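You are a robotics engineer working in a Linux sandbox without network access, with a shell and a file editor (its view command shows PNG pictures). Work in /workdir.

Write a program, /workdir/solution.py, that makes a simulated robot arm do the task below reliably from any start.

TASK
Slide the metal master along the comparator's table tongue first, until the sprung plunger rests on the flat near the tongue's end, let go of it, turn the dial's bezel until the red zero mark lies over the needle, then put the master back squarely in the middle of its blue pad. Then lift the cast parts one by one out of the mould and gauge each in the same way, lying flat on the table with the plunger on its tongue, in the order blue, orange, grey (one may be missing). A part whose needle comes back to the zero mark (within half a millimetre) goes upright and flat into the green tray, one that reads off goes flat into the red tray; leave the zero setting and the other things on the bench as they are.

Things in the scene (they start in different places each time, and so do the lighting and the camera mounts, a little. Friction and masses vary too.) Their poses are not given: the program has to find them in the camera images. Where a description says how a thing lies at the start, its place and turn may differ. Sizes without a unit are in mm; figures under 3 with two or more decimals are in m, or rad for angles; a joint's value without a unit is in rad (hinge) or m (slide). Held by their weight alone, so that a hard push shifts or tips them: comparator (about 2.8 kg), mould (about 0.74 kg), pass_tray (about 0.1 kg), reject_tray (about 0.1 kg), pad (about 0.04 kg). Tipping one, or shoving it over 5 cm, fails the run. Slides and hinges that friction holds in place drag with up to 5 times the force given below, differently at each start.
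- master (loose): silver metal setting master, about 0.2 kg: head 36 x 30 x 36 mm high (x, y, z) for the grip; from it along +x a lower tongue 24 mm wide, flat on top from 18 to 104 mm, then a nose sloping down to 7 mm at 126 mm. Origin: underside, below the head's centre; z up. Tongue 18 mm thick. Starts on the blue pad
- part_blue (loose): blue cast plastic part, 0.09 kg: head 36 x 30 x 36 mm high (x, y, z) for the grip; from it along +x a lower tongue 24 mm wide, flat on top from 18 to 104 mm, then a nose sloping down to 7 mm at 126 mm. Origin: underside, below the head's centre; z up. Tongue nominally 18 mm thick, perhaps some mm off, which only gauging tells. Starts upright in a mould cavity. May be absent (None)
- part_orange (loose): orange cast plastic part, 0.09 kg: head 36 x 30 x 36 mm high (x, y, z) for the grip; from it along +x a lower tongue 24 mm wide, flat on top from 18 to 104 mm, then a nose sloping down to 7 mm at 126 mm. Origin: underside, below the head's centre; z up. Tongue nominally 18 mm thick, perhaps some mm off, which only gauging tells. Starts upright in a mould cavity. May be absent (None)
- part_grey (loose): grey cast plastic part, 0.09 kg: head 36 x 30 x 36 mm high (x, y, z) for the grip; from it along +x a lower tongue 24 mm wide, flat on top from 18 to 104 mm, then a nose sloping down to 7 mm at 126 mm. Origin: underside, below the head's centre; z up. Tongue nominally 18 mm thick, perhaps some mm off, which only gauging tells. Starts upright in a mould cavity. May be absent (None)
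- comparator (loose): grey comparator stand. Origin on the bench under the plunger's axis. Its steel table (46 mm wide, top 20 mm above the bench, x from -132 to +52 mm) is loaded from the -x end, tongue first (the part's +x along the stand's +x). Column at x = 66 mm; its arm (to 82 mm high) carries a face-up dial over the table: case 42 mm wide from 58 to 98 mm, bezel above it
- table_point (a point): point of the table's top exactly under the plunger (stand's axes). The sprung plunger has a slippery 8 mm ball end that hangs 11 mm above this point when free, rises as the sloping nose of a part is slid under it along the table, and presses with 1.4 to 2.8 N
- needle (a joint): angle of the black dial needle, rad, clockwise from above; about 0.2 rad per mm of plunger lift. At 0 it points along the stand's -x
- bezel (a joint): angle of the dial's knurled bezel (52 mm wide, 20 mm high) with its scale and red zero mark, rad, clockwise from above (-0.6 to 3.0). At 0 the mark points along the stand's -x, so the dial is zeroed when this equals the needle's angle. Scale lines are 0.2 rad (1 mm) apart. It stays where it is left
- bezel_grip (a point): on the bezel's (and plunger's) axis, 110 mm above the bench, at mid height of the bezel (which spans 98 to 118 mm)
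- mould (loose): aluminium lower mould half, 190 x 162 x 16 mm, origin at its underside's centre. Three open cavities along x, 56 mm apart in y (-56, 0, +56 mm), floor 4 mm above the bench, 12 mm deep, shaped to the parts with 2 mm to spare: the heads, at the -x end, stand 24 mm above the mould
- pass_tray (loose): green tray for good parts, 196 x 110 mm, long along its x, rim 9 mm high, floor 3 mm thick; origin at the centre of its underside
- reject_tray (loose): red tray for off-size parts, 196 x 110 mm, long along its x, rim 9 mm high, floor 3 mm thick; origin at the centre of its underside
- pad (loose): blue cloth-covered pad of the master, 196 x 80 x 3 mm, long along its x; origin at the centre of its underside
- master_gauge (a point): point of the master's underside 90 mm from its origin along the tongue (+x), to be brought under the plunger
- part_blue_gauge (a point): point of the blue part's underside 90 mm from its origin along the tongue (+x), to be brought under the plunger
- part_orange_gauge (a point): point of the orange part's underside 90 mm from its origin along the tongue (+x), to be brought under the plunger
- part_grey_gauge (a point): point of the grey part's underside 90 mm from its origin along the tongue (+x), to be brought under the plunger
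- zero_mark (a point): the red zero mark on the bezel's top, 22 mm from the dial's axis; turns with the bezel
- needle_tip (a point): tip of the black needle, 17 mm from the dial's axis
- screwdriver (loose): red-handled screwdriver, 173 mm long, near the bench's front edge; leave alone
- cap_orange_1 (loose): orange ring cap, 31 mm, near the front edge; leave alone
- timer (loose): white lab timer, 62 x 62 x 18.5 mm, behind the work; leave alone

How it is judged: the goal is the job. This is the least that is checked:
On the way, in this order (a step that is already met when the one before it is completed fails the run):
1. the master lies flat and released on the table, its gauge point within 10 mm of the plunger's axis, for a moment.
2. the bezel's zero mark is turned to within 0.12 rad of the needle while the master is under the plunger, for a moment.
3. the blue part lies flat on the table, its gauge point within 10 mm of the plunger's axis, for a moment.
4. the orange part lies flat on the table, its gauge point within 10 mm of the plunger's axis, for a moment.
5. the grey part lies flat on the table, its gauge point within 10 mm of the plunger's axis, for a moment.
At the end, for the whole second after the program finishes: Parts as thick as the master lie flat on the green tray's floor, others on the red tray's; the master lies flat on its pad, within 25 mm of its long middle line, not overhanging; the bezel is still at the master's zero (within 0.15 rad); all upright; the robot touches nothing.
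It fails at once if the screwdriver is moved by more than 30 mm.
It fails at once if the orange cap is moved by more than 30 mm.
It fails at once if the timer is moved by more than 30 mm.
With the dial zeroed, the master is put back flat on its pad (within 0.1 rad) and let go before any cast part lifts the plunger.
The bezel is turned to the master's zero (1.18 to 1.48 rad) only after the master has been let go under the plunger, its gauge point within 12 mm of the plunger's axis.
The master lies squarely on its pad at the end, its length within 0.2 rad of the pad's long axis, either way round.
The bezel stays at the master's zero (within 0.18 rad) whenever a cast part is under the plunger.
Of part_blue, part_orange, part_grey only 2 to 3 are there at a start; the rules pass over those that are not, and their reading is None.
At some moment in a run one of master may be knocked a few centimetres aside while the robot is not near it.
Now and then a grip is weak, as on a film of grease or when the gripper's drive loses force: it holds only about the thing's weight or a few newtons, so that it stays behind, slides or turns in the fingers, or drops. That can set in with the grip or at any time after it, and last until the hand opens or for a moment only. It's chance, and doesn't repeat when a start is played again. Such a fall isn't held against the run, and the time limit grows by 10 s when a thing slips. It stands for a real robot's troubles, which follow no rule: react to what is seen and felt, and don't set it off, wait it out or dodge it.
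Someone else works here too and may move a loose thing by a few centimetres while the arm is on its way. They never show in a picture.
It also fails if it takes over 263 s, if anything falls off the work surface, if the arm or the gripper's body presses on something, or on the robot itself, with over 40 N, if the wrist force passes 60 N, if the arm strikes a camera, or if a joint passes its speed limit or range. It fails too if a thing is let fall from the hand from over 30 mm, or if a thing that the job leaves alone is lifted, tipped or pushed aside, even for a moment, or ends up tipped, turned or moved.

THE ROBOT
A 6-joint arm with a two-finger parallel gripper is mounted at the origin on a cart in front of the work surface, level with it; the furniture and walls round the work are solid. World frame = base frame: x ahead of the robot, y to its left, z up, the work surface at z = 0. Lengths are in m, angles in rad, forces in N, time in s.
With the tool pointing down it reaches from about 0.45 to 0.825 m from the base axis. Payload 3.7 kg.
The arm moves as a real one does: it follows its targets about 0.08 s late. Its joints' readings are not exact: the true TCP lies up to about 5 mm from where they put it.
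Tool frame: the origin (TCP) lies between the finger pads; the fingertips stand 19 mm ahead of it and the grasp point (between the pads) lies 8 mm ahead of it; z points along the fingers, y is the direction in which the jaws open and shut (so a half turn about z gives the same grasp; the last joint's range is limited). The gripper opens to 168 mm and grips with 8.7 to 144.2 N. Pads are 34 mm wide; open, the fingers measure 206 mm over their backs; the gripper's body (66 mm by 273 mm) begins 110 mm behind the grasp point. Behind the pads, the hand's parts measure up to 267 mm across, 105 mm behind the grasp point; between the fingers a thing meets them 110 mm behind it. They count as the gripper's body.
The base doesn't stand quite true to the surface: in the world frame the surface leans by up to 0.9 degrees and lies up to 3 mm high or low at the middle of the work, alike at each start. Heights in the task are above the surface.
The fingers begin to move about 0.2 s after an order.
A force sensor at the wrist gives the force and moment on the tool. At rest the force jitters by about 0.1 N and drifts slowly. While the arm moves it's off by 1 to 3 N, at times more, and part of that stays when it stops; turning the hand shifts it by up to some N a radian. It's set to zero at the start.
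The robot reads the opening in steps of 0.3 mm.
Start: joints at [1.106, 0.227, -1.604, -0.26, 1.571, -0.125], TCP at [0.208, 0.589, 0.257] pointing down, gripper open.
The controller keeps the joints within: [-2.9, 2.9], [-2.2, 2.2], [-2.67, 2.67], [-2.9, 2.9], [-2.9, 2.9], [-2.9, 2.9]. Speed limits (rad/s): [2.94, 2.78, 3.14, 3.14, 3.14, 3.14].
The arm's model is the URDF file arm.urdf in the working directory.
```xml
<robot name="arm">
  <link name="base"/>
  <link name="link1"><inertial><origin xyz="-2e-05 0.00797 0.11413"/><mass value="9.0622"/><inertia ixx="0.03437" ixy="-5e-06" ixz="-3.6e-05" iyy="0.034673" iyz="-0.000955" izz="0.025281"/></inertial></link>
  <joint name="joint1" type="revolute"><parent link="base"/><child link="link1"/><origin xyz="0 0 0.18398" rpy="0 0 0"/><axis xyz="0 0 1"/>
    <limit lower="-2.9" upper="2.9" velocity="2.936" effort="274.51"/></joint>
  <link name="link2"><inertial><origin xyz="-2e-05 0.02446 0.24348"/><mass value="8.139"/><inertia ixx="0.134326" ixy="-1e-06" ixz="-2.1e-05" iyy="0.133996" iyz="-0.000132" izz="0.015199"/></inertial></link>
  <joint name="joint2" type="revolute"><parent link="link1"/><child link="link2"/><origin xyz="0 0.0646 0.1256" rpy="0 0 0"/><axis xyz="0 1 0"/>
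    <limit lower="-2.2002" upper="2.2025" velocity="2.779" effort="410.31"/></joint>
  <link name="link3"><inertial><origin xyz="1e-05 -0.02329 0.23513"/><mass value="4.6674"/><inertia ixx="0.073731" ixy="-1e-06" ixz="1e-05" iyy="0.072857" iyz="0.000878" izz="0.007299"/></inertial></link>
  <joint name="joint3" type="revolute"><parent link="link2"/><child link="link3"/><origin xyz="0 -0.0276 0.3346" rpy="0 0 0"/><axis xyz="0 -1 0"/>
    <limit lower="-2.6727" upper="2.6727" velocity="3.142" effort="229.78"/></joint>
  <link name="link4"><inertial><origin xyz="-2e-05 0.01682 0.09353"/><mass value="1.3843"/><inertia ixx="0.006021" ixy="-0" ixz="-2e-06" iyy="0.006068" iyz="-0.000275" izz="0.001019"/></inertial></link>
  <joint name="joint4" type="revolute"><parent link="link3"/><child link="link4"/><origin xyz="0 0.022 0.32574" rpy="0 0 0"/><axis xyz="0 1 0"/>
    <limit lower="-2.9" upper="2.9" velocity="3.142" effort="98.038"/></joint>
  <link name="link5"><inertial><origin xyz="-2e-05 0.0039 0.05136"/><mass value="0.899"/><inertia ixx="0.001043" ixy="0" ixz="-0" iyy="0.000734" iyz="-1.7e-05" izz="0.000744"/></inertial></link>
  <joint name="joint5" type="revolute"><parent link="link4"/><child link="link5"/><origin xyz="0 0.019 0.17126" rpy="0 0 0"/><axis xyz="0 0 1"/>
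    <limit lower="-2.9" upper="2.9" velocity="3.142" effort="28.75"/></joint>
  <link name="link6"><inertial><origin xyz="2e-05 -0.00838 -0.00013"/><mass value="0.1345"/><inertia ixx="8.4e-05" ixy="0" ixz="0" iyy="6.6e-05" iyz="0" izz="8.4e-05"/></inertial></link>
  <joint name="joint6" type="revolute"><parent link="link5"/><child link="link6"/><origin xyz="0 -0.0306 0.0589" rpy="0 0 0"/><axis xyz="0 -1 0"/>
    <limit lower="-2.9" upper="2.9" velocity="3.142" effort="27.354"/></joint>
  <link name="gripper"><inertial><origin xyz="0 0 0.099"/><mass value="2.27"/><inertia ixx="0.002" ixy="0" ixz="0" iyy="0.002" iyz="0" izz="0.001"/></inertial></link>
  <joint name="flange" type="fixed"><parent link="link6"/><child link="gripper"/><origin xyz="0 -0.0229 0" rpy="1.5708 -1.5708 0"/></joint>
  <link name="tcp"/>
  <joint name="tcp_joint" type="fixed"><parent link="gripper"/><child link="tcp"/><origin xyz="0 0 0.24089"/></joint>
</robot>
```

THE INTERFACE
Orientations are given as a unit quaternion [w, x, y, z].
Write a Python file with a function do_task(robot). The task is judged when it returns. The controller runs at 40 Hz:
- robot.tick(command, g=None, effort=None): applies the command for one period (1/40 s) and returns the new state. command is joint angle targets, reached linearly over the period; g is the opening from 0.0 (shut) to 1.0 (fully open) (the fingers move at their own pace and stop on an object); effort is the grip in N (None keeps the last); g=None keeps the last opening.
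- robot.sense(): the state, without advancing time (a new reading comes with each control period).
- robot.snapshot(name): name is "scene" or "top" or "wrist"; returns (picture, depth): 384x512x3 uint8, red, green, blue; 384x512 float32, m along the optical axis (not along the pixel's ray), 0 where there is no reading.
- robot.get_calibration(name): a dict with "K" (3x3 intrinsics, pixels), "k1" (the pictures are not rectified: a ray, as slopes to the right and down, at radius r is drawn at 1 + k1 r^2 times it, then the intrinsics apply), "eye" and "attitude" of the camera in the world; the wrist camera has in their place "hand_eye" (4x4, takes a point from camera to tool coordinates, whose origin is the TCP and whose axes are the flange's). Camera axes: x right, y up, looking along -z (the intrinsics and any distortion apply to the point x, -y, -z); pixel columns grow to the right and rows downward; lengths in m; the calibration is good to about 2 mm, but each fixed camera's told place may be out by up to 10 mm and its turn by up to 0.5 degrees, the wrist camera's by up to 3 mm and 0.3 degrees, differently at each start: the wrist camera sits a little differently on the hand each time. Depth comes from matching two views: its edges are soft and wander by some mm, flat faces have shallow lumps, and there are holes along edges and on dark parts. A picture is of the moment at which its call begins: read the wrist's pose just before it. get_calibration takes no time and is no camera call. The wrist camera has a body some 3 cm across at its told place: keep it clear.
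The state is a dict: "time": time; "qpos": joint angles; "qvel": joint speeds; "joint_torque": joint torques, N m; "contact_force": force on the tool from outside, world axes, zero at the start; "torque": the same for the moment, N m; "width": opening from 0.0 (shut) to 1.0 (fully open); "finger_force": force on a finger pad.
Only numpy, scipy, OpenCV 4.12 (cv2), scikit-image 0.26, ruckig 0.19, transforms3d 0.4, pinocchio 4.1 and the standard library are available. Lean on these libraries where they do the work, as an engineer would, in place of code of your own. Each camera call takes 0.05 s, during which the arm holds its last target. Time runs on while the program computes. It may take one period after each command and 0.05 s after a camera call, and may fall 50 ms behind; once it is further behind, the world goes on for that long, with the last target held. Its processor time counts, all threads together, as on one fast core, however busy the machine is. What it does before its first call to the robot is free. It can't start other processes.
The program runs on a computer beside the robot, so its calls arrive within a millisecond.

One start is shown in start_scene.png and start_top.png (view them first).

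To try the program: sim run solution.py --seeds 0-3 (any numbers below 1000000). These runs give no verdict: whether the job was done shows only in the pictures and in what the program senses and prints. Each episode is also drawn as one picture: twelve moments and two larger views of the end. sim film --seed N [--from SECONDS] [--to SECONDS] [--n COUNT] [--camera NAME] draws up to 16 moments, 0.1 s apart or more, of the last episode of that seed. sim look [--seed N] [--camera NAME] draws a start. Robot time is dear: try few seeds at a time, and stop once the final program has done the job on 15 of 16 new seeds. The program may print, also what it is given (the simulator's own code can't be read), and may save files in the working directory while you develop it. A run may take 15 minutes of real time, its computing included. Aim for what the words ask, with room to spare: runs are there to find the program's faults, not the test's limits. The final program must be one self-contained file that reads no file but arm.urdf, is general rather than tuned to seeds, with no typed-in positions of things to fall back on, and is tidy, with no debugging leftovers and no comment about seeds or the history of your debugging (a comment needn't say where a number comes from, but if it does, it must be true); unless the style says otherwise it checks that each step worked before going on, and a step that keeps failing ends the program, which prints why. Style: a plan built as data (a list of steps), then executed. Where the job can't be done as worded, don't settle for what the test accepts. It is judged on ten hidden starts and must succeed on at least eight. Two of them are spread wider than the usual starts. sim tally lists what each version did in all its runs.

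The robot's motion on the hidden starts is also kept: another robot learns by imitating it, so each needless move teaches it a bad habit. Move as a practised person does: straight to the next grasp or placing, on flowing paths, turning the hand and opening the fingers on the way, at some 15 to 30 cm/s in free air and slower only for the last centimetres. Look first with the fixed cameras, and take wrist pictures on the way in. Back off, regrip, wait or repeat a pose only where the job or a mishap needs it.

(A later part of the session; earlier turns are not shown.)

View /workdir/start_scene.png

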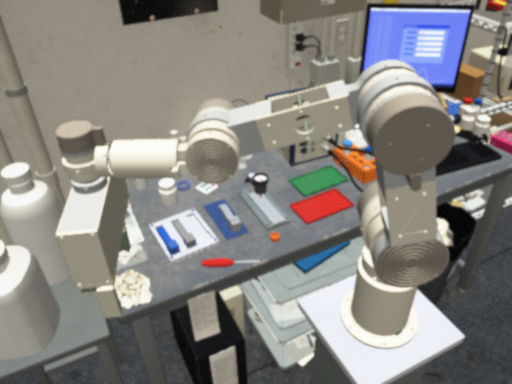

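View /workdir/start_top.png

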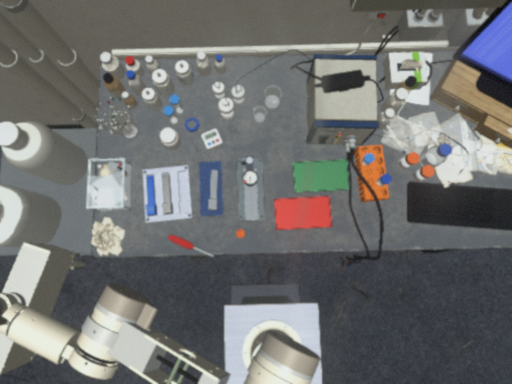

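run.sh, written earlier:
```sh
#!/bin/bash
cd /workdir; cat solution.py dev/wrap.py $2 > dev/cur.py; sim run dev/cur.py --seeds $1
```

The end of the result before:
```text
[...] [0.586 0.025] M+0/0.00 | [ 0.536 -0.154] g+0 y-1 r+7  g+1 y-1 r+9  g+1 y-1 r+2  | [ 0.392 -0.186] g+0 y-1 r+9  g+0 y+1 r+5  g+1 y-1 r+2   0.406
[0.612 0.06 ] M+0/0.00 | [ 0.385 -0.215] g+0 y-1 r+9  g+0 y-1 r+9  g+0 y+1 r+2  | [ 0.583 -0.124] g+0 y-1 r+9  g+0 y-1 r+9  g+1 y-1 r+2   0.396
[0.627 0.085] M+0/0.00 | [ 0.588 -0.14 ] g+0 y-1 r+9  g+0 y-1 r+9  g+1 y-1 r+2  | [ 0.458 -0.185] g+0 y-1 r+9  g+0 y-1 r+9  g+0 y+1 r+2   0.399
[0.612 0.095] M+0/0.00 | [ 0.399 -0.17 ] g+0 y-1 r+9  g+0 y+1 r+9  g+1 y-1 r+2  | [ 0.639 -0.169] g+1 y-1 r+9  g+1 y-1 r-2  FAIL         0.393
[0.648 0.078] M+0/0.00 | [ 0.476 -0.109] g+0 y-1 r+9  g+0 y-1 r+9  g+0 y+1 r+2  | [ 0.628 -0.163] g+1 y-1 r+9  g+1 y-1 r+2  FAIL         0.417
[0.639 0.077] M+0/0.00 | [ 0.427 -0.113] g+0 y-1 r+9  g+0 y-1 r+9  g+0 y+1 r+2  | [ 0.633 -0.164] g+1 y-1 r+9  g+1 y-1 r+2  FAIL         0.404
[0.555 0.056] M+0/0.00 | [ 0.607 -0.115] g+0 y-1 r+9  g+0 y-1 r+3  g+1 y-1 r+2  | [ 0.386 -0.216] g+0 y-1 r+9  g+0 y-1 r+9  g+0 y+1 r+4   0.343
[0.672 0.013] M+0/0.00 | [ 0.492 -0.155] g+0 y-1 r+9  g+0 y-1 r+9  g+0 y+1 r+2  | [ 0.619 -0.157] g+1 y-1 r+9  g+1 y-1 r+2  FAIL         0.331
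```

```bash
cd /workdir && cat > dev/t3.py <<'E'
from ld import *
ims=[]
for f in sorted(glob.glob('data/p0_*'))[:3]:
    d=pickle.load(open(f,'rb'));print(d.keys())
    h=hand_pose(d['state']['qpos']);im=np.zeros((600,1400,3),np.uint8)
    for n,col in (('top',(0,255,0)),('scene',(255,255,0))):
        c=d[n+'_cal'];pose=pin.SE3(quat2mat(c['attitude']),np.array(c['eye'])).homogeneous
        p=apply(inv(h),View(*d[n],Lens(c),pose).cloud().reshape(-1,3));p=p[(np.abs(p[:,:2])<.17).all(1)&(p[:,2]>-.03)&(p[:,2]<.27)]
        b=p[(p[:,2]>.11)&(p[:,2]<.2)]
        if len(b):print(n,len(b),np.percentile(b,[.5,99.5],axis=0).T.ravel())
        for x,y,z in p: im[int(540-z*2000),int(350+y*2000)]=col; im[int(540-z*2000),int(1050+x*2000)]=col
    ims.append(im)
cv2.imwrite('o.png',cv2.dilate(ims[0],np.ones((2,2))))
E
python -W ignore dev/t3.py
cat > dev/probe.py <<'E'
def do_task(robot):
    j=Job(robot);j.survey(None);a=j.arm;sc=j.scene
    j.travel(lambda:frame(.46,.2,.09),opening=.04);j.look()
    import pickle;out=[]
    def go(p,pace=FREE): a.feel();a.glide(p,pace);a.run();a.wait(.2)
    def probe(v,n):
        a.wait(.3);f0=a.state['contact_force'].copy();a.feel(np.inf)
        for i in range(n):
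            a.goal[:3]+=np.array(v)*.00015;a.tick()
            if norm(a.state['contact_force']-f0)>4: break
        print(v,i,a.pose[:3,3].round(4),(a.state['contact_force']-f0).round(1),a.state['torque'].round(2))
    go(frame(.46,.2,.16));go(frame(.5,-.11,.16,-1.57));go(frame(.53,-.12,.05,-1.57))
    v=j.look();out.append((v.picture,v.depth,v.pose))
    probe((1,0,0),400)
    go(frame(.53,-.12,.05,-1.57));go(frame(.52,-.19,.05,-1.57));probe((1,0,0),400)
    go(frame(.52,-.19,.05,-1.57));go(frame(.52,-.07,.05,-1.57));go(frame(.6,-.07,.05,-1.57));probe((0,-1,0),400)
    go(frame(.6,-.07,.05,-1.57));go(frame(.6,-.07,.15,-1.57));go(frame(.59,-.13,.15,-1.57));probe((0,0,-1),400)
    go(frame(.59,-.13,.15,-1.57));go(frame(.55,-.13,.15,0));v=j.look();out.append((v.picture,v.depth,v.pose))
    pickle.dump((out,sc.clutter,robot.get_calibration('wrist')),open('data/probe.pkl','wb'))
E
cat solution.py dev/probe.py > dev/cur.py; sim run dev/cur.py --seeds 14
```

View /workdir/o.png

```text
dict_keys(['state', 'top', 'top_cal', 'scene', 'scene_cal', 'wrist', 'wrist_cal'])
top 1141 [-0.068  0.063 -0.145  0.132  0.113  0.2  ]
scene 2867 [-0.028  0.052 -0.116  0.143  0.111  0.199]
dict_keys(['state', 'top', 'top_cal', 'scene', 'scene_cal', 'wrist', 'wrist_cal'])
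top 1190 [-0.063  0.047 -0.142  0.136  0.112  0.2  ]
scene 2726 [-0.03   0.061 -0.123  0.136  0.111  0.2  ]
dict_keys(['state', 'top', 'top_cal', 'scene', 'scene_cal', 'wrist', 'wrist_cal'])
top 1298 [-0.038  0.043 -0.13   0.149  0.112  0.199]
scene 2780 [-0.035  0.043 -0.128  0.132  0.111  0.2  ]
seed 14: ran (49.25 s, 0.2 s of it while the program computed)
  peaks (forces smoothed over 0.04 s; joint_speed as a share of its limit): {'wrist_N': 11.5, 'joint_speed': 0.49}; upsets: ['master knocked at 20.2 s']
  printed:
    (1, 0, 0) 277 [ 0.5712 -0.12    0.05  ] [-12.3   2.1   4.4] [ 0.14  0.97 -0.12]
    (1, 0, 0) 320 [ 0.5677 -0.19    0.05  ] [-7.6  1.2  2.6] [ 0.08  0.51 -0.05]
    (0, -1, 0) 254 [ 0.6    -0.1076  0.05  ] [-0.8  4.3  0.8] [0.45 0.01 0.49]
    (0, 0, -1) 271 [ 0.5904 -0.1302  0.1101] [-1.3  0.6  4.4] [-0.04 -0.34  0.02]
seed 14 drawn, picture: /workdir/pics/film_56_14.png
1 run
```

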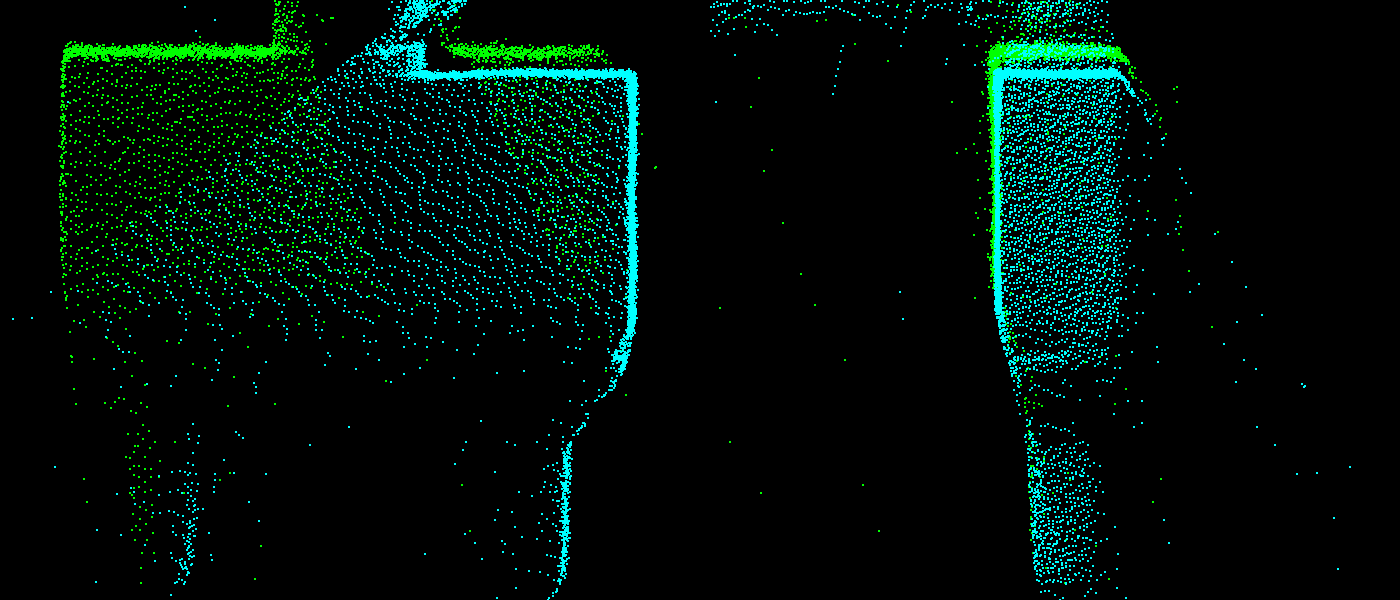

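```bash
cd /workdir && cat > dev/e.py <<'E'
from ed import Ed
with Ed() as rep:
    rep("self.low, self.tall = scene.low_clutter(), scene.tall_clutter()","self.low, self.tall = (scene.clutter[(scene.clutter[:, 2] > 0.1) == tall] for tall in (False, True))")
    rep.between("    def low_clutter","    def dial(self)","")
    rep("8 * MM, 26 * MM     #","8 * MM, 13 * MM     #")
    rep(", (scene.tall_clutter(), TALL_MARGIN)]","]")
    rep("17 * MM * self.lean,","17 * MM * abs(self.lean),")
    rep('''    """The hand's turn from the tongue's direction, the fingertips' height on the head, the hand's
    lean towards the tongue (which lets the arm reach nearer to its base) and the opening before."""''',
'''    """The hand's turn from the tongue's direction, the fingertips' height on the head, the hand's
    lean towards its camera (to reach near the base, or to spare a tall thing) and the opening before."""''')
    rep('''            + [Grip(np.pi / 2, over_tongue), Grip(-np.pi / 2, over_tongue), Grip(np.pi, 16 * MM)])''',
'''            + [Grip(turn, over_tongue, lean) for turn in (np.pi / 2, -np.pi / 2) for lean in (0.0, -0.15)]
            + [Grip(np.pi, 16 * MM)])''')
    rep("10 * grip.lean +","10 * abs(grip.lean) +")
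    rep.between("    def clear_ground","    # Steps",'''    def clear_ground(self):
        """The nearest pose of the hand, reached by going across and then down, that lays the held
        part flat and free; None if there is none."""
        arm, scene, obstacles = self.arm, self.scene, Obstacles(self.scene, without=self.held)
        local = inv(scene.bench) @ arm.aim @ self.in_hand
        heights = HeightMap((apply(inv(scene.bench), np.vstack([obstacles.things, scene.clutter])), 6 * MM))
        shifts = grid(0.2, 6 * MM).reshape(-1, 2)
        shifts = shifts[norm(shifts, axis=1).argsort()]
        spots = apply(local, slab(-18, 126, 15, 0, 8))[:, :2] + shifts[:, None]
        under = heights.at(spots[..., 0], spots[..., 1])
        flat = (np.ptp(under, axis=1) < 4.5 * MM) & (under.max(axis=1) < 22 * MM)
        flat &= spots[..., 0].min(axis=1) > scene.front_edge + 15 * MM
        opening = self.grip.span + 12 * MM
        least = min(obstacles.room(arm.aim, opening), 2 * MM) - 0.5 * MM

        def passable(hand):
            return obstacles.room(hand, opening) > least and clearance(hand @ self.in_hand, PART_BOXES, scene.dial()) > 0

        for index in np.flatnonzero(flat):
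            shift = shifts[index]
            hand = self.holding(scene.bench @ frame(*local[:2, 3] + shift, np.median(under[index]), yaw_of(local)))
            way = (frame(*shift * done) @ arm.aim for done in np.linspace(1, 0, 1 + int(norm(shift) / 0.012), False))
            if reachable(hand) and obstacles.room(hand, opening) > 2 * MM and all(map(passable, way)):
                return hand
        return None

''')
    rep('''        if arm.width > 10 * MM and not self.along_table(arm.aim @ self.in_hand):
            target = self.picked_at if near else self.holding(self.clear_ground(arm.aim @ self.in_hand))
''','''        if arm.width > 10 * MM and not self.along_table(arm.aim @ self.in_hand):
            target = self.picked_at if near else self.clear_ground()
''')
    rep('''        return None

    # Steps''','''        raise Mishap(f"there is nowhere to put the {self.held} part down")

    # Steps''')
    rep("part flat and free; None if there is none.","part flat and free.")
E
python dev/e.py; python -W ignore dev/pl.py 13
```

```text
[ 0.644 -0.034] M-1/0.00 | [ 0.543 -0.209] g+0 y-1 r+9  g+1 y-1 r+8  g+1 y-1 r+2  | [ 0.416 -0.232] g+0 y-1 r+9  g+0 y-1 r+9  g+0 y+1 r+4   0.480
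[0.556 0.054] M+0/0.00 | [ 0.603 -0.143] g+0 y-1 r+9  g+0 y-1 r+9  g+1 y-1 r+2  | [ 0.443 -0.184] g+0 y-1 r+9  g+0 y-1 r+9  g+0 y+1 r+2   0.460
[0.6   0.101] M+0/0.00 | [ 0.393 -0.222] g+0 y-1 r+9  g+0 y-1 r+9  g+0 y+1 r+4  | [ 0.59  -0.129] g+0 y-1 r+9  g+0 y-1 r+9  g+1 y-1 r+2   0.450
[ 0.582 -0.025] M+0/0.00 | [ 0.528 -0.218] g+0 y-1 r+9  g+1 y-1 r+6  g+1 y-1 r+2  | [ 0.397 -0.219] g+0 y-1 r+9  g+0 y-1 r+9  g+0 y+1 r+3   0.489
[0.62  0.075] M+0/0.00 | [ 0.575 -0.12 ] g+0 y-1 r+4  g+0 y-1 r+9  g+1 y-1 r+2  | [ 0.42  -0.152] g+0 y-1 r+9  g+0 y-1 r+9  g+0 y+1 r+2   0.456
[ 0.626 -0.009] M+0/0.00 | [ 0.402 -0.197] g+0 y-1 r+9  g+0 y-1 r+9  g+0 y+1 r+2  | [ 0.526 -0.197] g+0 y-1 r+9  g+1 y-1 r+9  g+1 y-1 r+2   0.471
[0.59  0.053] M+0/0.00 | [ 0.589 -0.17 ] g+0 y-1 r+9  g+0 y-1 r+2  g+1 y-1 r+2  | [ 0.428 -0.217] g+0 y-1 r+9  g+0 y-1 r+9  g+0 y+1 r+4   0.479
[0.668 0.081] M+0/0.00 | [ 0.435 -0.165] g+0 y-1 r+9  g+0 y-1 r+9  g+0 y+1 r+2  | [ 0.592 -0.094] g+0 y-1 r+5  g+0 y-1 r+9  g+1 y-1 r+2   0.505
[0.567 0.052] M+0/0.00 | [ 0.43 -0.2 ] g+0 y-1 r+9  g+0 y-1 r+9  g+0 y+1 r+5  | [ 0.612 -0.126] g+0 y-1 r+9  g+0 y-1 r+4  g+1 y-1 r+2   0.506
[0.573 0.05 ] M+0/0.00 | [ 0.406 -0.118] g+0 y-1 r+9  g+0 y+1 r+9  g+1 y-1 r+2  | [ 0.535 -0.128] g+0 y-1 r+9  g+0 y-1 r+9  g+0 y+1 r+2   0.317
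[0.673 0.042] M+0/0.00 | [ 0.53  -0.169] g+0 y-1 r+4  g+0 y-1 r+9  g+0 y+1 r+2  | [ 0.403 -0.176] g+0 y-1 r+9  g+0 y+1 r+9  g-1 y+1 r+2   0.383
[0.635 0.024] M+0/0.00 | [ 0.601 -0.157] g+0 y-1 r+9  g+0 y-1 r+9  g+1 y-1 r+2  | [ 0.432 -0.154] g+0 y-1 r+9  g+0 y-1 r+9  g+0 y+1 r+2   0.485
[0.65  0.083] M+0/0.00 | [ 0.49  -0.086] g+0 y-1 r+9  g+0 y-1 r+9  g+0 y+1 r+2  | [ 0.612 -0.095] g+0 y-1 r+9  g+0 y-1 r+9  g+1 y-1 r+2   0.456
[ 0.624 -0.002] M+0/0.00 | [ 0.418 -0.17 ] g+0 y-1 r+2  g+0 y-1 r+9  g+0 y+1 r+2  | [ 0.588 -0.181] g+1 y-1 r+9  g+1 y-1 r+9  g+1 y-1 r+2   0.498
[0.633 0.075] M+0/0.00 | [ 0.438 -0.193] g+0 y-1 r+9  g+0 y-1 r+4  g+0 y+1 r+2  | [ 0.582 -0.182] g+0 y-1 r+3  g+1 y-1 r+8  g+1 y-1 r+2   0.516
[0.539 0.007] M+0/0.00 | [ 0.492 -0.182] g+0 y-1 r+9  g+0 y-1 r+9  g+1 y-1 r+2  | [ 0.613 -0.192] g+1 y-1 r+9  g+1 y-1 r+2  g+1 y-1 r+2   0.532
[ 0.62  -0.027] M-1/0.00 | [ 0.381 -0.228] g+0 y-1 r+9  g+0 y-1 r+9  g+0 y+1 r+2  | [ 0.589 -0.21 ] g+1 y-1 r+4  g+1 y-1 r+2  g+1 y-1 r+2   0.565
[ 0.626 -0.029] M+0/0.00 | [ 0.4   -0.215] g+0 y-1 r+9  g+0 y-1 r+9  g+0 y+1 r+4  | [ 0.523 -0.199] g+0 y-1 r+9  g+1 y-1 r+3  g+1 y-1 r+2   0.446
[0.57  0.063] M+0/0.00 | [ 0.393 -0.234] g+0 y-1 r+9  g+0 y-1 r+9  g+0 y+1 r+4  | [ 0.593 -0.141] g+0 y-1 r+9  g+0 y-1 r+9  g+1 y-1 r+2   0.517
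[0.579 0.125] M+0/0.00 | [ 0.482 -0.11 ] g+0 y-1 r+9  g+0 y-1 r+3  g+0 y+1 r+2  | [ 0.641 -0.112] g+0 y-1 r+9  g+0 y-1 r+6  g-1 y+1 r+2   0.443
[ 0.633 -0.011] M+0/0.00 | [ 0.405 -0.231] g+0 y-1 r+9  g+0 y-1 r+9  g+0 y+1 r+4  | [ 0.54  -0.202] g+0 y-1 r+9  g+1 y-1 r+5  g+1 y-1 r+2   0.480
[ 0.554 -0.012] M-1/0.00 | [ 0.513 -0.195] g+0 y-1 r+9  g+0 y-1 r+7  g+0 y+1 r+3  | [ 0.388 -0.19 ] g+0 y-1 r+9  g+0 y+1 r+9  g+1 y-1 r+2   0.378
[0.632 0.067] M+0/0.00 | [ 0.443 -0.109] g+0 y-1 r+9  g+0 y-1 r+9  g+0 y+1 r+2  | [ 0.621 -0.142] g+0 y-1 r+9  g+0 y-1 r+2  g+1 y-1 r+2   0.483
[0.596 0.066] M+0/0.00 | [ 0.488 -0.175] g+0 y-1 r+9  g+0 y-1 r+9  g+0 y+1 r+2  | [ 0.625 -0.143] g+0 y-1 r+9  g+0 y-1 r+4  g+1 y-1 r+2   0.490
[0.586 0.025] M+0/0.00 | [ 0.536 -0.154] g+0 y-1 r+7  g+1 y-1 r+9  g+1 y-1 r+2  | [ 0.392 -0.186] g+0 y-1 r+9  g+0 y+1 r+9  g-1 y+1 r+2   0.450
[0.612 0.06 ] M+0/0.00 | [ 0.385 -0.215] g+0 y-1 r+9  g+0 y-1 r+9  g+0 y+1 r+4  | [ 0.583 -0.124] g+0 y-1 r+9  g+0 y-1 r+9  g+1 y-1 r+2   0.454
[0.627 0.085] M+0/0.00 | [ 0.588 -0.14 ] g+0 y-1 r+9  g+0 y-1 r+9  g+1 y-1 r+2  | [ 0.458 -0.185] g+0 y-1 r+9  g+0 y-1 r+9  g+0 y+1 r+5   0.494
[0.612 0.095] M+0/0.00 | [ 0.399 -0.17 ] g+0 y-1 r+9  g+0 y+1 r+9  g+1 y-1 r+2  | [ 0.639 -0.169] g+1 y-1 r+9  g+1 y-1 r+3  FAIL         0.386
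[0.648 0.078] M+0/0.00 | [ 0.476 -0.109] g+0 y-1 r+9  g+0 y-1 r+9  g+0 y+1 r+2  | [ 0.628 -0.163] g+1 y-1 r+9  g+1 y-1 r+2  g+1 y-1 r+2   0.476
[0.639 0.077] M+0/0.00 | [ 0.427 -0.113] g+0 y-1 r+9  g+0 y-1 r+9  g+0 y+1 r+2  | [ 0.633 -0.164] g+1 y-1 r+9  g+1 y-1 r+2  g+1 y-1 r-2   0.425
[0.555 0.056] M+0/0.00 | [ 0.607 -0.115] g+0 y-1 r+9  g+0 y-1 r+5  g+1 y-1 r+2  | [ 0.386 -0.216] g+0 y-1 r+9  g+0 y+1 r+9  g+1 y-1 r+2   0.465
[0.672 0.013] M+0/0.00 | [ 0.492 -0.155] g+0 y-1 r+9  g+0 y-1 r+9  g+0 y+1 r+2  | [ 0.619 -0.157] g+0 y-1 r+3  g+0 y-1 r+3  g+1 y-1 r+2   0.509
```

```bash
cd /workdir && cat > dev/e.py <<'E'
from ed import Ed
with Ed() as rep:
    rep("from collections import namedtuple","from collections import Counter, namedtuple")
    rep("TRIES = 5","TRIES = 6")
    rep.between("def execute(job, plan):","def do_task",'''def execute(job, plan):
    """Carry out the steps in order; False as soon as one keeps failing.

    A step may return further steps, which are done next.
    """
    plan, tries, upset = list(plan), Counter(), False
    while plan:
        step = plan[0]
        label = f"{step.action.__name__} {step.thing}"
        if tries[step] == TRIES:
            print(f"stopping: {label} failed {TRIES} times")
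            return False
        tries[step] += 1
        try:
            if upset:
                job.recover()
            for name in sorted(job.lost):
                job.look_for(name)
            plan[:1], upset = step.action(job, step.thing) or [], False
        except Mishap as mishap:
            print(f"{label}: {mishap}")
            upset = True
    return True


''')
    rep('[Step(Job.review, "master"), Step(Job.withdraw, "hand")]','[Step(Job.withdraw, "hand"), Step(Job.review, "master")]')
    rep("            return [Step(Job.stow, name)]",'            return [Step(Job.stow, name), Step(Job.withdraw, "hand")]')
    rep('''    def withdraw(self, _):
        self.arm.glide(frame(z=60 * MM) @ self.arm.aim, FREE)
''','''    def withdraw(self, _):
        """Lift the fingers clear of the last part."""
        self.arm.glide(frame(z=45 * MM) @ self.arm.aim, FREE)
''')
    rep('''        if Obstacles(scene, without=name).room_for_part(scene.poses[home] @ place) < 0:
            raise Mishap(f"the place for the {name} part is taken")
        self.descend(self.holding(scene.poses[home] @ place @ frame(z=0.5 * MM)))
''','''        place = scene.poses[home] @ place
        if Obstacles(scene, without=name).room_to_lay(place, grip) < LEAST_ROOM:
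            raise Mishap(f"there is no room where the {name} part was to go")
        self.descend(self.holding(place @ frame(z=0.5 * MM)))
''')
    rep('''    def room_for_part(self, pose):
        return clearance(pose, PART_BOXES, self.parts)
''','''    def room_to_lay(self, pose, grip):
        """Room for a part at a pose, and for the hand as it lets go of it there."""
        return min(clearance(pose, PART_BOXES, self.parts), self.room(pose @ grip.hand, grip.span + RELEASE))
''')
    rep("room = min(there.room_for_part(place), there.room(place @ grip.hand, grip.span + 7 * MM))","room = there.room_to_lay(place, grip)")
    rep("max(self.span, self.width) + 7 * MM","max(self.span, self.width) + RELEASE")
    rep("FINGERTIP = 19 * MM\n","FINGERTIP = 19 * MM\nRELEASE = 7 * MM                   # how far the fingers open to let go\n")
    rep("scene, ample = self.scene, 2 * MM","scene = self.scene")
    rep("if room >= ample:","if room >= AMPLE_ROOM:")
    rep("if best[0] < -2 * ample:","if best[0] < LEAST_ROOM:")
    rep("HEADROOM = 12","AMPLE_ROOM, LEAST_ROOM = 2 * MM, -4 * MM       # beyond those margins and the fingers' release\nHEADROOM = 12")
    rep("LOW_MARGIN, TALL_MARGIN = 8 * MM, 13 * MM     #","LOW_MARGIN, TALL_MARGIN = 8 * MM, 13 * MM      #")
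    rep('''            if self.scene.track(self.look(), watch) and reachable(target()):
''','''            if self.scene.track(self.look(), watch) and self.can_go(target()):
''')
    rep('''    def travel(self''','''    def can_go(self, hand):
        return reachable(hand) and clearance(hand, hand_boxes(self.arm.opening), self.scene.clutter) > LOW_MARGIN

    def travel(self''')
    rep('''"""The grip, and the pose among `places` to take a part to, with room and the least fuss.
''','''"""The grip, and the pose among `places`, that take a part there with room and the least fuss.
''')
E
python dev/e.py; sed -i 's/min(.009,o.room(p@g.hand,g.span+.007),o.room_for_part(p))/min(.009,o.room_to_lay(p,g))/' dev/pl.py; awk 'length>120{print FILENAME":"FNR": "length}' solution.py; python -m pyflakes solution.py; for w in $(grep -oE '^[A-Z_, ]+ =' solution.py | tr -d '=' | tr ',' ' '); do c=$(grep -cw $w solution.py); [ $c -lt 2 ] && echo unused $w; done; for w in $(grep -oE 'def [a-z_]+' solution.py | cut -c5-); do c=$(grep -cw $w solution.py); [ $c -lt 2 ] && echo unused $w; done
cat > dev/fz.py <<'E'
from ld import *
import copy
rng=np.random.default_rng(0);n=0
for k in ('3109_778','3069_844','3325_719','3065_836'):
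    d=load(k);dd=dict(state=d['pics'][0][1],wrist=d['pics'][0][2],top=d['pics'][1][2],wrist_cal=d['cal']['wrist'],top_cal=d['cal']['top'])
    j=Job(Fake(dd));j.survey(None)
    for nm,s,p,_ in d['pics'][2:]:
        if nm!='wrist':continue
        if rng.random()<.1:p=(p[0]*0,p[1]*0)
        sc=copy.deepcopy(j.scene);v=View(*p,j.wrist_lens,hand_pose(s['qpos'])@FLIP@j.hand_eye).find_bench(sc.bench,.015);sc.register(v)
        for name in list(sc.poses):
            sc.poses[name]=sc.poses[name]@frame(*rng.normal(0,.03,2),0,rng.normal(0,.3))
            sc.track(v,name);name in PARTS and sc.search(v,name);assert np.isfinite(sc.poses[name]).all();n+=1
        read_dial(v,sc.poses['comparator'])
print(n)
E
python dev/fz.py; sim tally | tail -30
```

```text
solution.py:330: 121
solution.py:503: 124
solution.py:1163: 121
solution.py:1265: 121
unused do_task
843
versions 1-1: 8 runs
version 2, dev/probe0.py: 24 runs, on seeds 8-31; peak wrist force 0 N, highest fall 0 mm, largest shift of a thing to be left alone 0 mm
version 3, dev/probe1.py: 1 runs, on seeds 0; peak wrist force 57 N, highest fall 9 mm, largest shift of a thing to be left alone 0 mm
version 4, dev/cur.py: 1 runs, on seeds 0; peak wrist force 0 N, highest fall 0 mm, largest shift of a thing to be left alone 0 mm
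version 5, dev/cur.py: 1 runs, on seeds 0; peak wrist force 23 N, highest fall 0 mm, largest shift of a thing to be left alone 0 mm
version 6, dev/cur.py: 1 runs, on seeds 0; peak wrist force 26 N, highest fall 0 mm, largest shift of a thing to be left alone 0 mm
version 7, dev/cur.py: 1 runs, on seeds 0; peak wrist force 12 N, highest fall 0 mm, largest shift of a thing to be left alone 0 mm
version 8, dev/cur.py: 4 runs, on seeds 0-3; peak wrist force 14 N, highest fall 0 mm, largest shift of a thing to be left alone 0 mm
version 9, dev/cur.py: 4 runs, on seeds 3-6; peak wrist force 19 N, highest fall 1 mm, largest shift of a thing to be left alone 0 mm
version 10, dev/cur.py: 4 runs, on seeds 7-10; peak wrist force 17 N, highest fall 1 mm, largest shift of a thing to be left alone 0 mm
version 11, dev/cur.py: 4 runs, on seeds 11-14; peak wrist force 20 N, highest fall 34 mm, largest shift of a thing to be left alone 24 mm
version 12, dev/cur.py: 2 runs, on seeds 12,14; peak wrist force 48 N, highest fall 43 mm, largest shift of a thing to be left alone 32 mm
version 13, dev/cur.py: 1 runs, on seeds 14; peak wrist force 12 N, highest fall 0 mm, largest shift of a thing to be left alone 0 mm
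The program as it stands hasn't run.
```

```bash
cd /workdir && cat > dev/e.py <<'E'
from ed import Ed
with Ed() as rep:
    rep('''    shares = [(owner == index).sum() / (face.needed * len(face.edge)) for index, face in enumerate(faces) if face.needed]
''','''    shares = [(owner == index).sum() / (face.needed * len(face.edge))
              for index, face in enumerate(faces) if face.needed]
''')
    rep('''            outline = np.interp(sense * (along - origin) / MM, (-21, -15, 15, 21, 104, 126, 129), (0, 36, 36, 18, 18, 7, 0))
            return np.abs(heights - outline * MM).sum()
''','''            side_view = (-21, -15, 15, 21, 104, 126, 129), (0, 36, 36, 18, 18, 7, 0)
            return np.abs(heights - np.interp(sense * (along - origin) / MM, *side_view) * MM).sum()
''')
    rep('''            return obstacles.room(hand, opening) > least and clearance(hand @ self.in_hand, PART_BOXES, scene.dial()) > 0
''','''            past_dial = clearance(hand @ self.in_hand, PART_BOXES, scene.dial()) > 0
            return past_dial and obstacles.room(hand, opening) > least
''')
    rep('''        return [frame(yaw=yaw) @ frame(-68 * MM, lane * MM, FLOOR) for lane in (32, -32, 0, 8, -8) for yaw in (0, np.pi)]
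''','''        lanes = np.array([32, -32, 0, 8, -8]) * MM
        return [frame(yaw=yaw) @ frame(-68 * MM, lane, FLOOR) for lane in lanes for yaw in (0, np.pi)]
''')
E
python dev/e.py; sim run solution.py --seeds 100-103
```

```text
seed 100: ran (43.84 s, 0.47 s of it while the program computed)
  peaks (forces smoothed over 0.04 s; joint_speed as a share of its limit): {'wrist_N': 7.53, 'joint_speed': 0.59}; upsets: ['master knocked at 22.1 s']
  printed:
    dial zeroed at 1.33 rad, needle at 1.32 rad
    blue reads -0.12 mm: green tray
    grey reads -0.12 mm: green tray
    the master has been knocked aside
    done
seed 101: ran (60.13 s, 0.68 s of it while the program computed)
  peaks (forces smoothed over 0.04 s; joint_speed as a share of its limit): {'wrist_N': 39.42, 'joint_speed': 0.61}; upsets: ['master knocked at 30.2 s']
  printed:
    dial zeroed at 1.32 rad, needle at 1.33 rad
    blue reads -0.10 mm: green tray
    orange reads +3.89 mm: red tray
    grey reads -0.09 mm: green tray
    stow grey: the hand met something with 40 N
    the master has been knocked aside
    done
seed 102: ran (37.23 s, 0.18 s of it while the program computed)
  peaks (forces smoothed over 0.04 s; joint_speed as a share of its limit): {'wrist_N': 10.3, 'joint_speed': 0.57}; upsets: ['comparator was moved 26 mm at 2.3 s']
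  printed:
    dial zeroed at 1.33 rad, needle at 1.34 rad
    blue reads -0.10 mm: green tray
    grey reads -0.11 mm: green tray
    done
seed 103: ran (52.58 s, 0.26 s of it while the program computed)
  peaks (forces smoothed over 0.04 s; joint_speed as a share of its limit): {'wrist_N': 8.85, 'joint_speed': 0.65}; upsets: ['comparator was moved 18 mm at 2.3 s', 'master knocked at 33.0 s']
  printed:
    dial zeroed at 1.32 rad, needle at 1.33 rad
    blue reads -0.08 mm: green tray
    orange reads +3.91 mm: red tray
    grey reads -0.09 mm: green tray
    the master has been knocked aside
    done
seed 100 drawn, picture: /workdir/pics/film_60_100.png
seed 101 drawn, picture: /workdir/pics/film_60_101.png
seed 102 drawn, picture: /workdir/pics/film_60_102.png
seed 103 drawn, picture: /workdir/pics/film_60_103.png
4 run
```

View /workdir/pics/film_60_101.png

```bash
cd /workdir && sim film --seed 101 --from 44 --to 54 --n 16 --camera wrist
```

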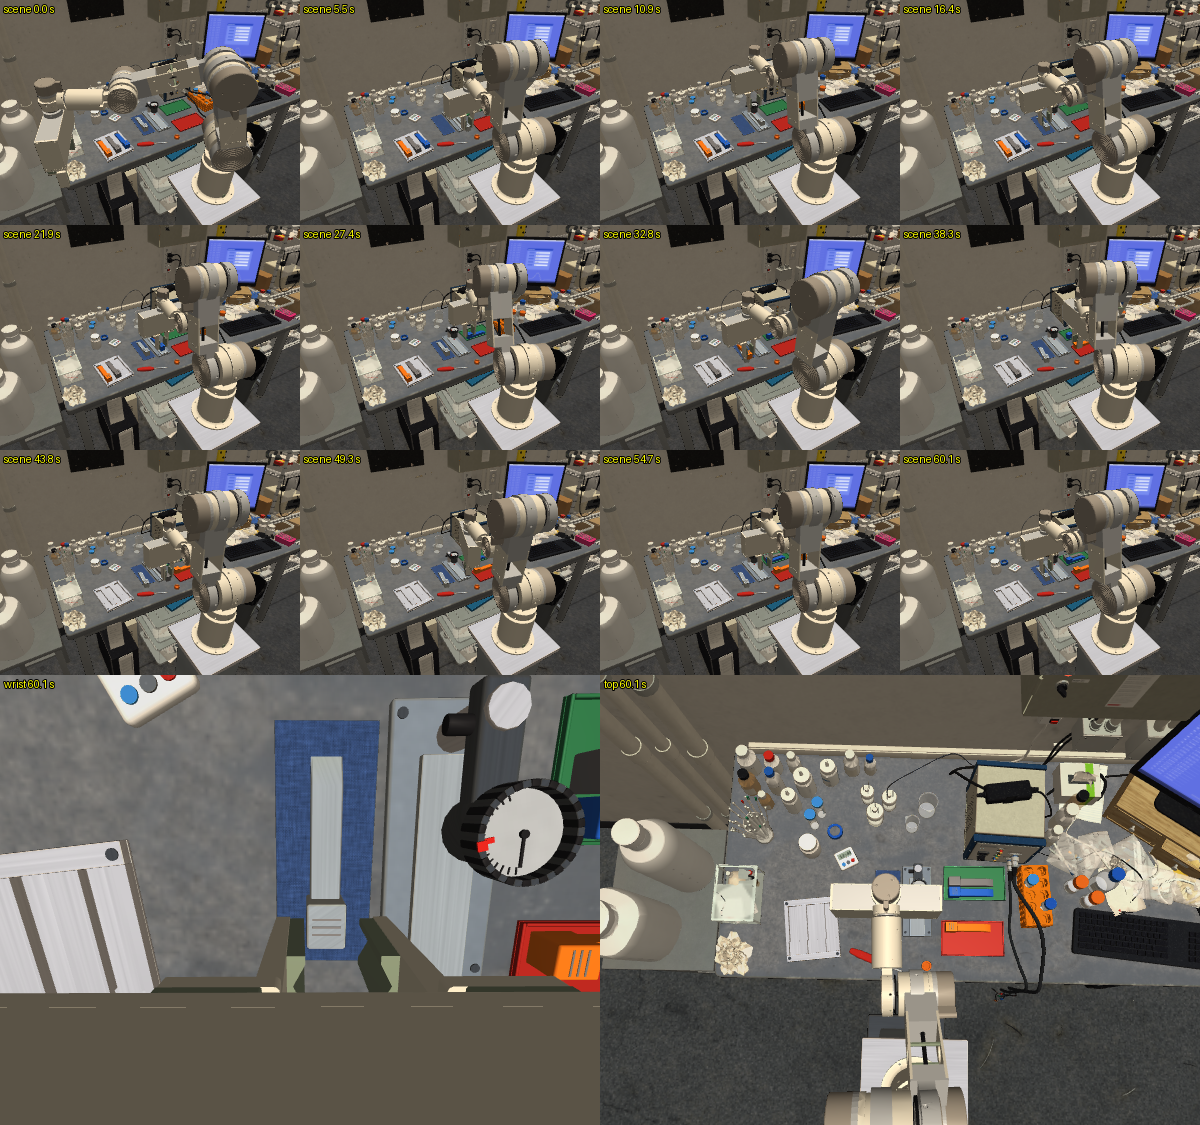

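```text
picture: /workdir/pics/part_2_101.png
```

View /workdir/pics/part_2_101.png

```bash
cd /workdir && cat dev/lg.py; dev/run.sh 101
```

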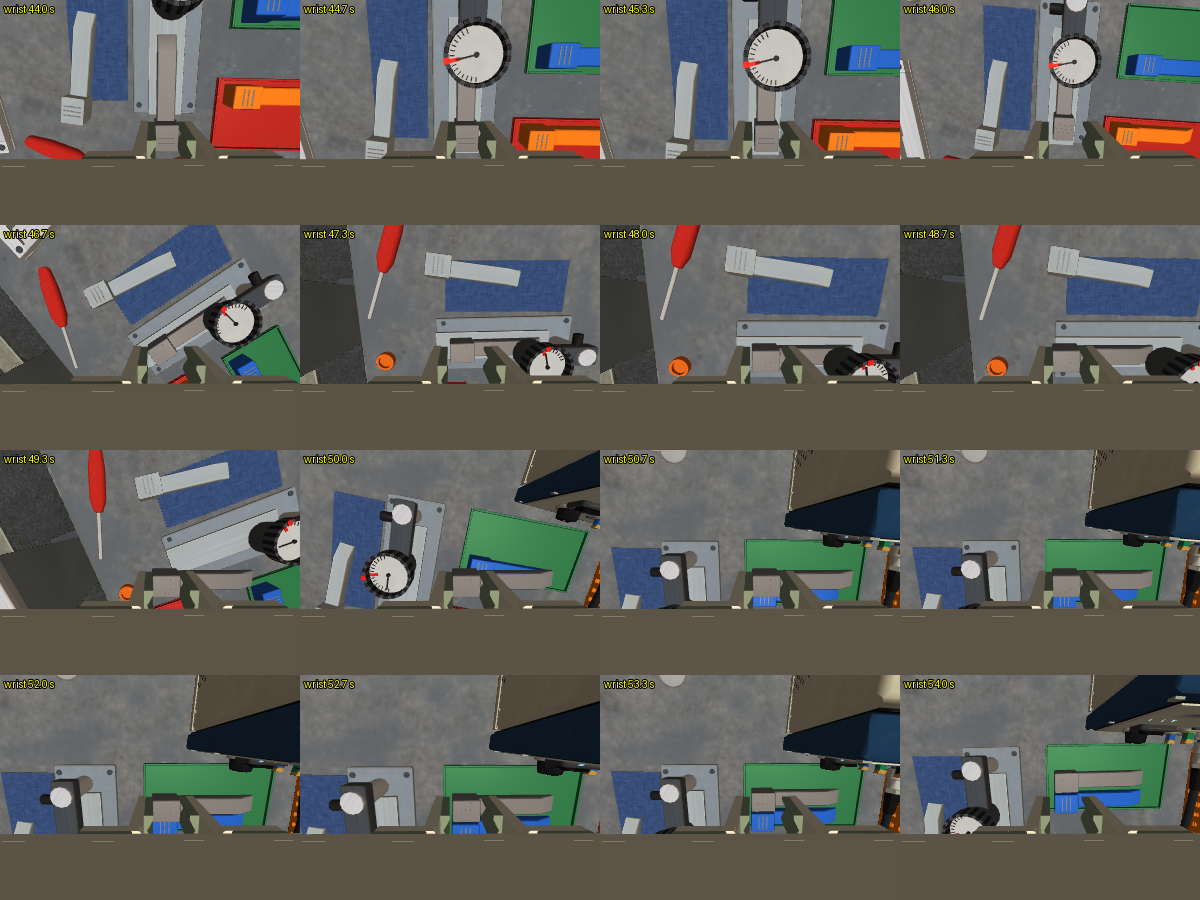

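```text
import sys;sys.path.insert(0,'.')
from solution import *
import pickle,solution;sys.modules["program"]=solution
np.set_printoptions(precision=1,suppress=True,linewidth=200)
d=pickle.load(open('data/r_%s.pkl'%sys.argv[1],'rb'));a,b,k=float(sys.argv[2]),float(sys.argv[3]),int(sys.argv[4])
for q,g,e,s in d['log'][::k]:
    if a<=s['time']<=b:
        c=to_vector(hand_pose(q));m=to_vector(hand_pose(s['qpos']))
        print('%.2f'%s['time'],c[:3]*1e3,'%.2f'%c[3],c[4:]*1e3,(m-c)[:3]*1e3,'F',s['contact_force'],'w %.1f/%.1f f %.1f'%(s['width']*168,g*168,s['finger_force']))
ims=[];d['pics']=sum((pickle.load(open('data/r_%s_p%d.pkl'%(sys.argv[1],k//30),'rb')) for k in range(0,d['npics'],30)),[])
for n,s,p,poses in d['pics']:
    if n=='wrist' and a<=s['time']<=b:
        im=p[0][:290,:,::-1].copy();cv2.putText(im,'%.2f'%s['time'],(5,20),0,.7,(0,255,255),2);ims.append(im)
ims=ims[:24]
while len(ims)%4:ims.append(0*ims[0])
if ims:cv2.imwrite('o.png',np.vstack([np.hstack(ims[i:i+4]) for i in range(0,len(ims),4)]))
seed 101: ran (62.38 s, 0.68 s of it while the program computed)
  peaks (forces smoothed over 0.04 s; joint_speed as a share of its limit): {'wrist_N': 39.84, 'joint_speed': 0.61}; upsets: ['master knocked at 30.2 s']
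  printed:
     11.02 dial zeroed at 1.33 rad, needle at 1.33 rad
     21.47 blue reads -0.13 mm: green tray
     21.47   grip blue [1.571 0.022 0.    0.048]
     27.20   grip orange [0.    0.016 0.    0.035]
     31.18 gauge orange: the grip gave way
     37.02 orange reads +3.87 mm: red tray
     47.20 grey reads -0.14 mm: green tray
     47.20   grip grey [1.571 0.022 0.    0.048]
     53.02 stow grey: the hand met something with 40 N
     53.27   grip grey [1.571 0.022 0.    0.048]
     55.64 the master has been knocked aside
     60.99 done
    log 3083_949
    {'master': 18.0, 'blue': 18.0, 'orange': 22.0, 'grey': 18.2}
    hold min agree 0.93 max dev [ 1.1  0.4  3.1  0.   0.  15. ]
seed 101 drawn, picture: /workdir/pics/film_61_101.png
1 run
```

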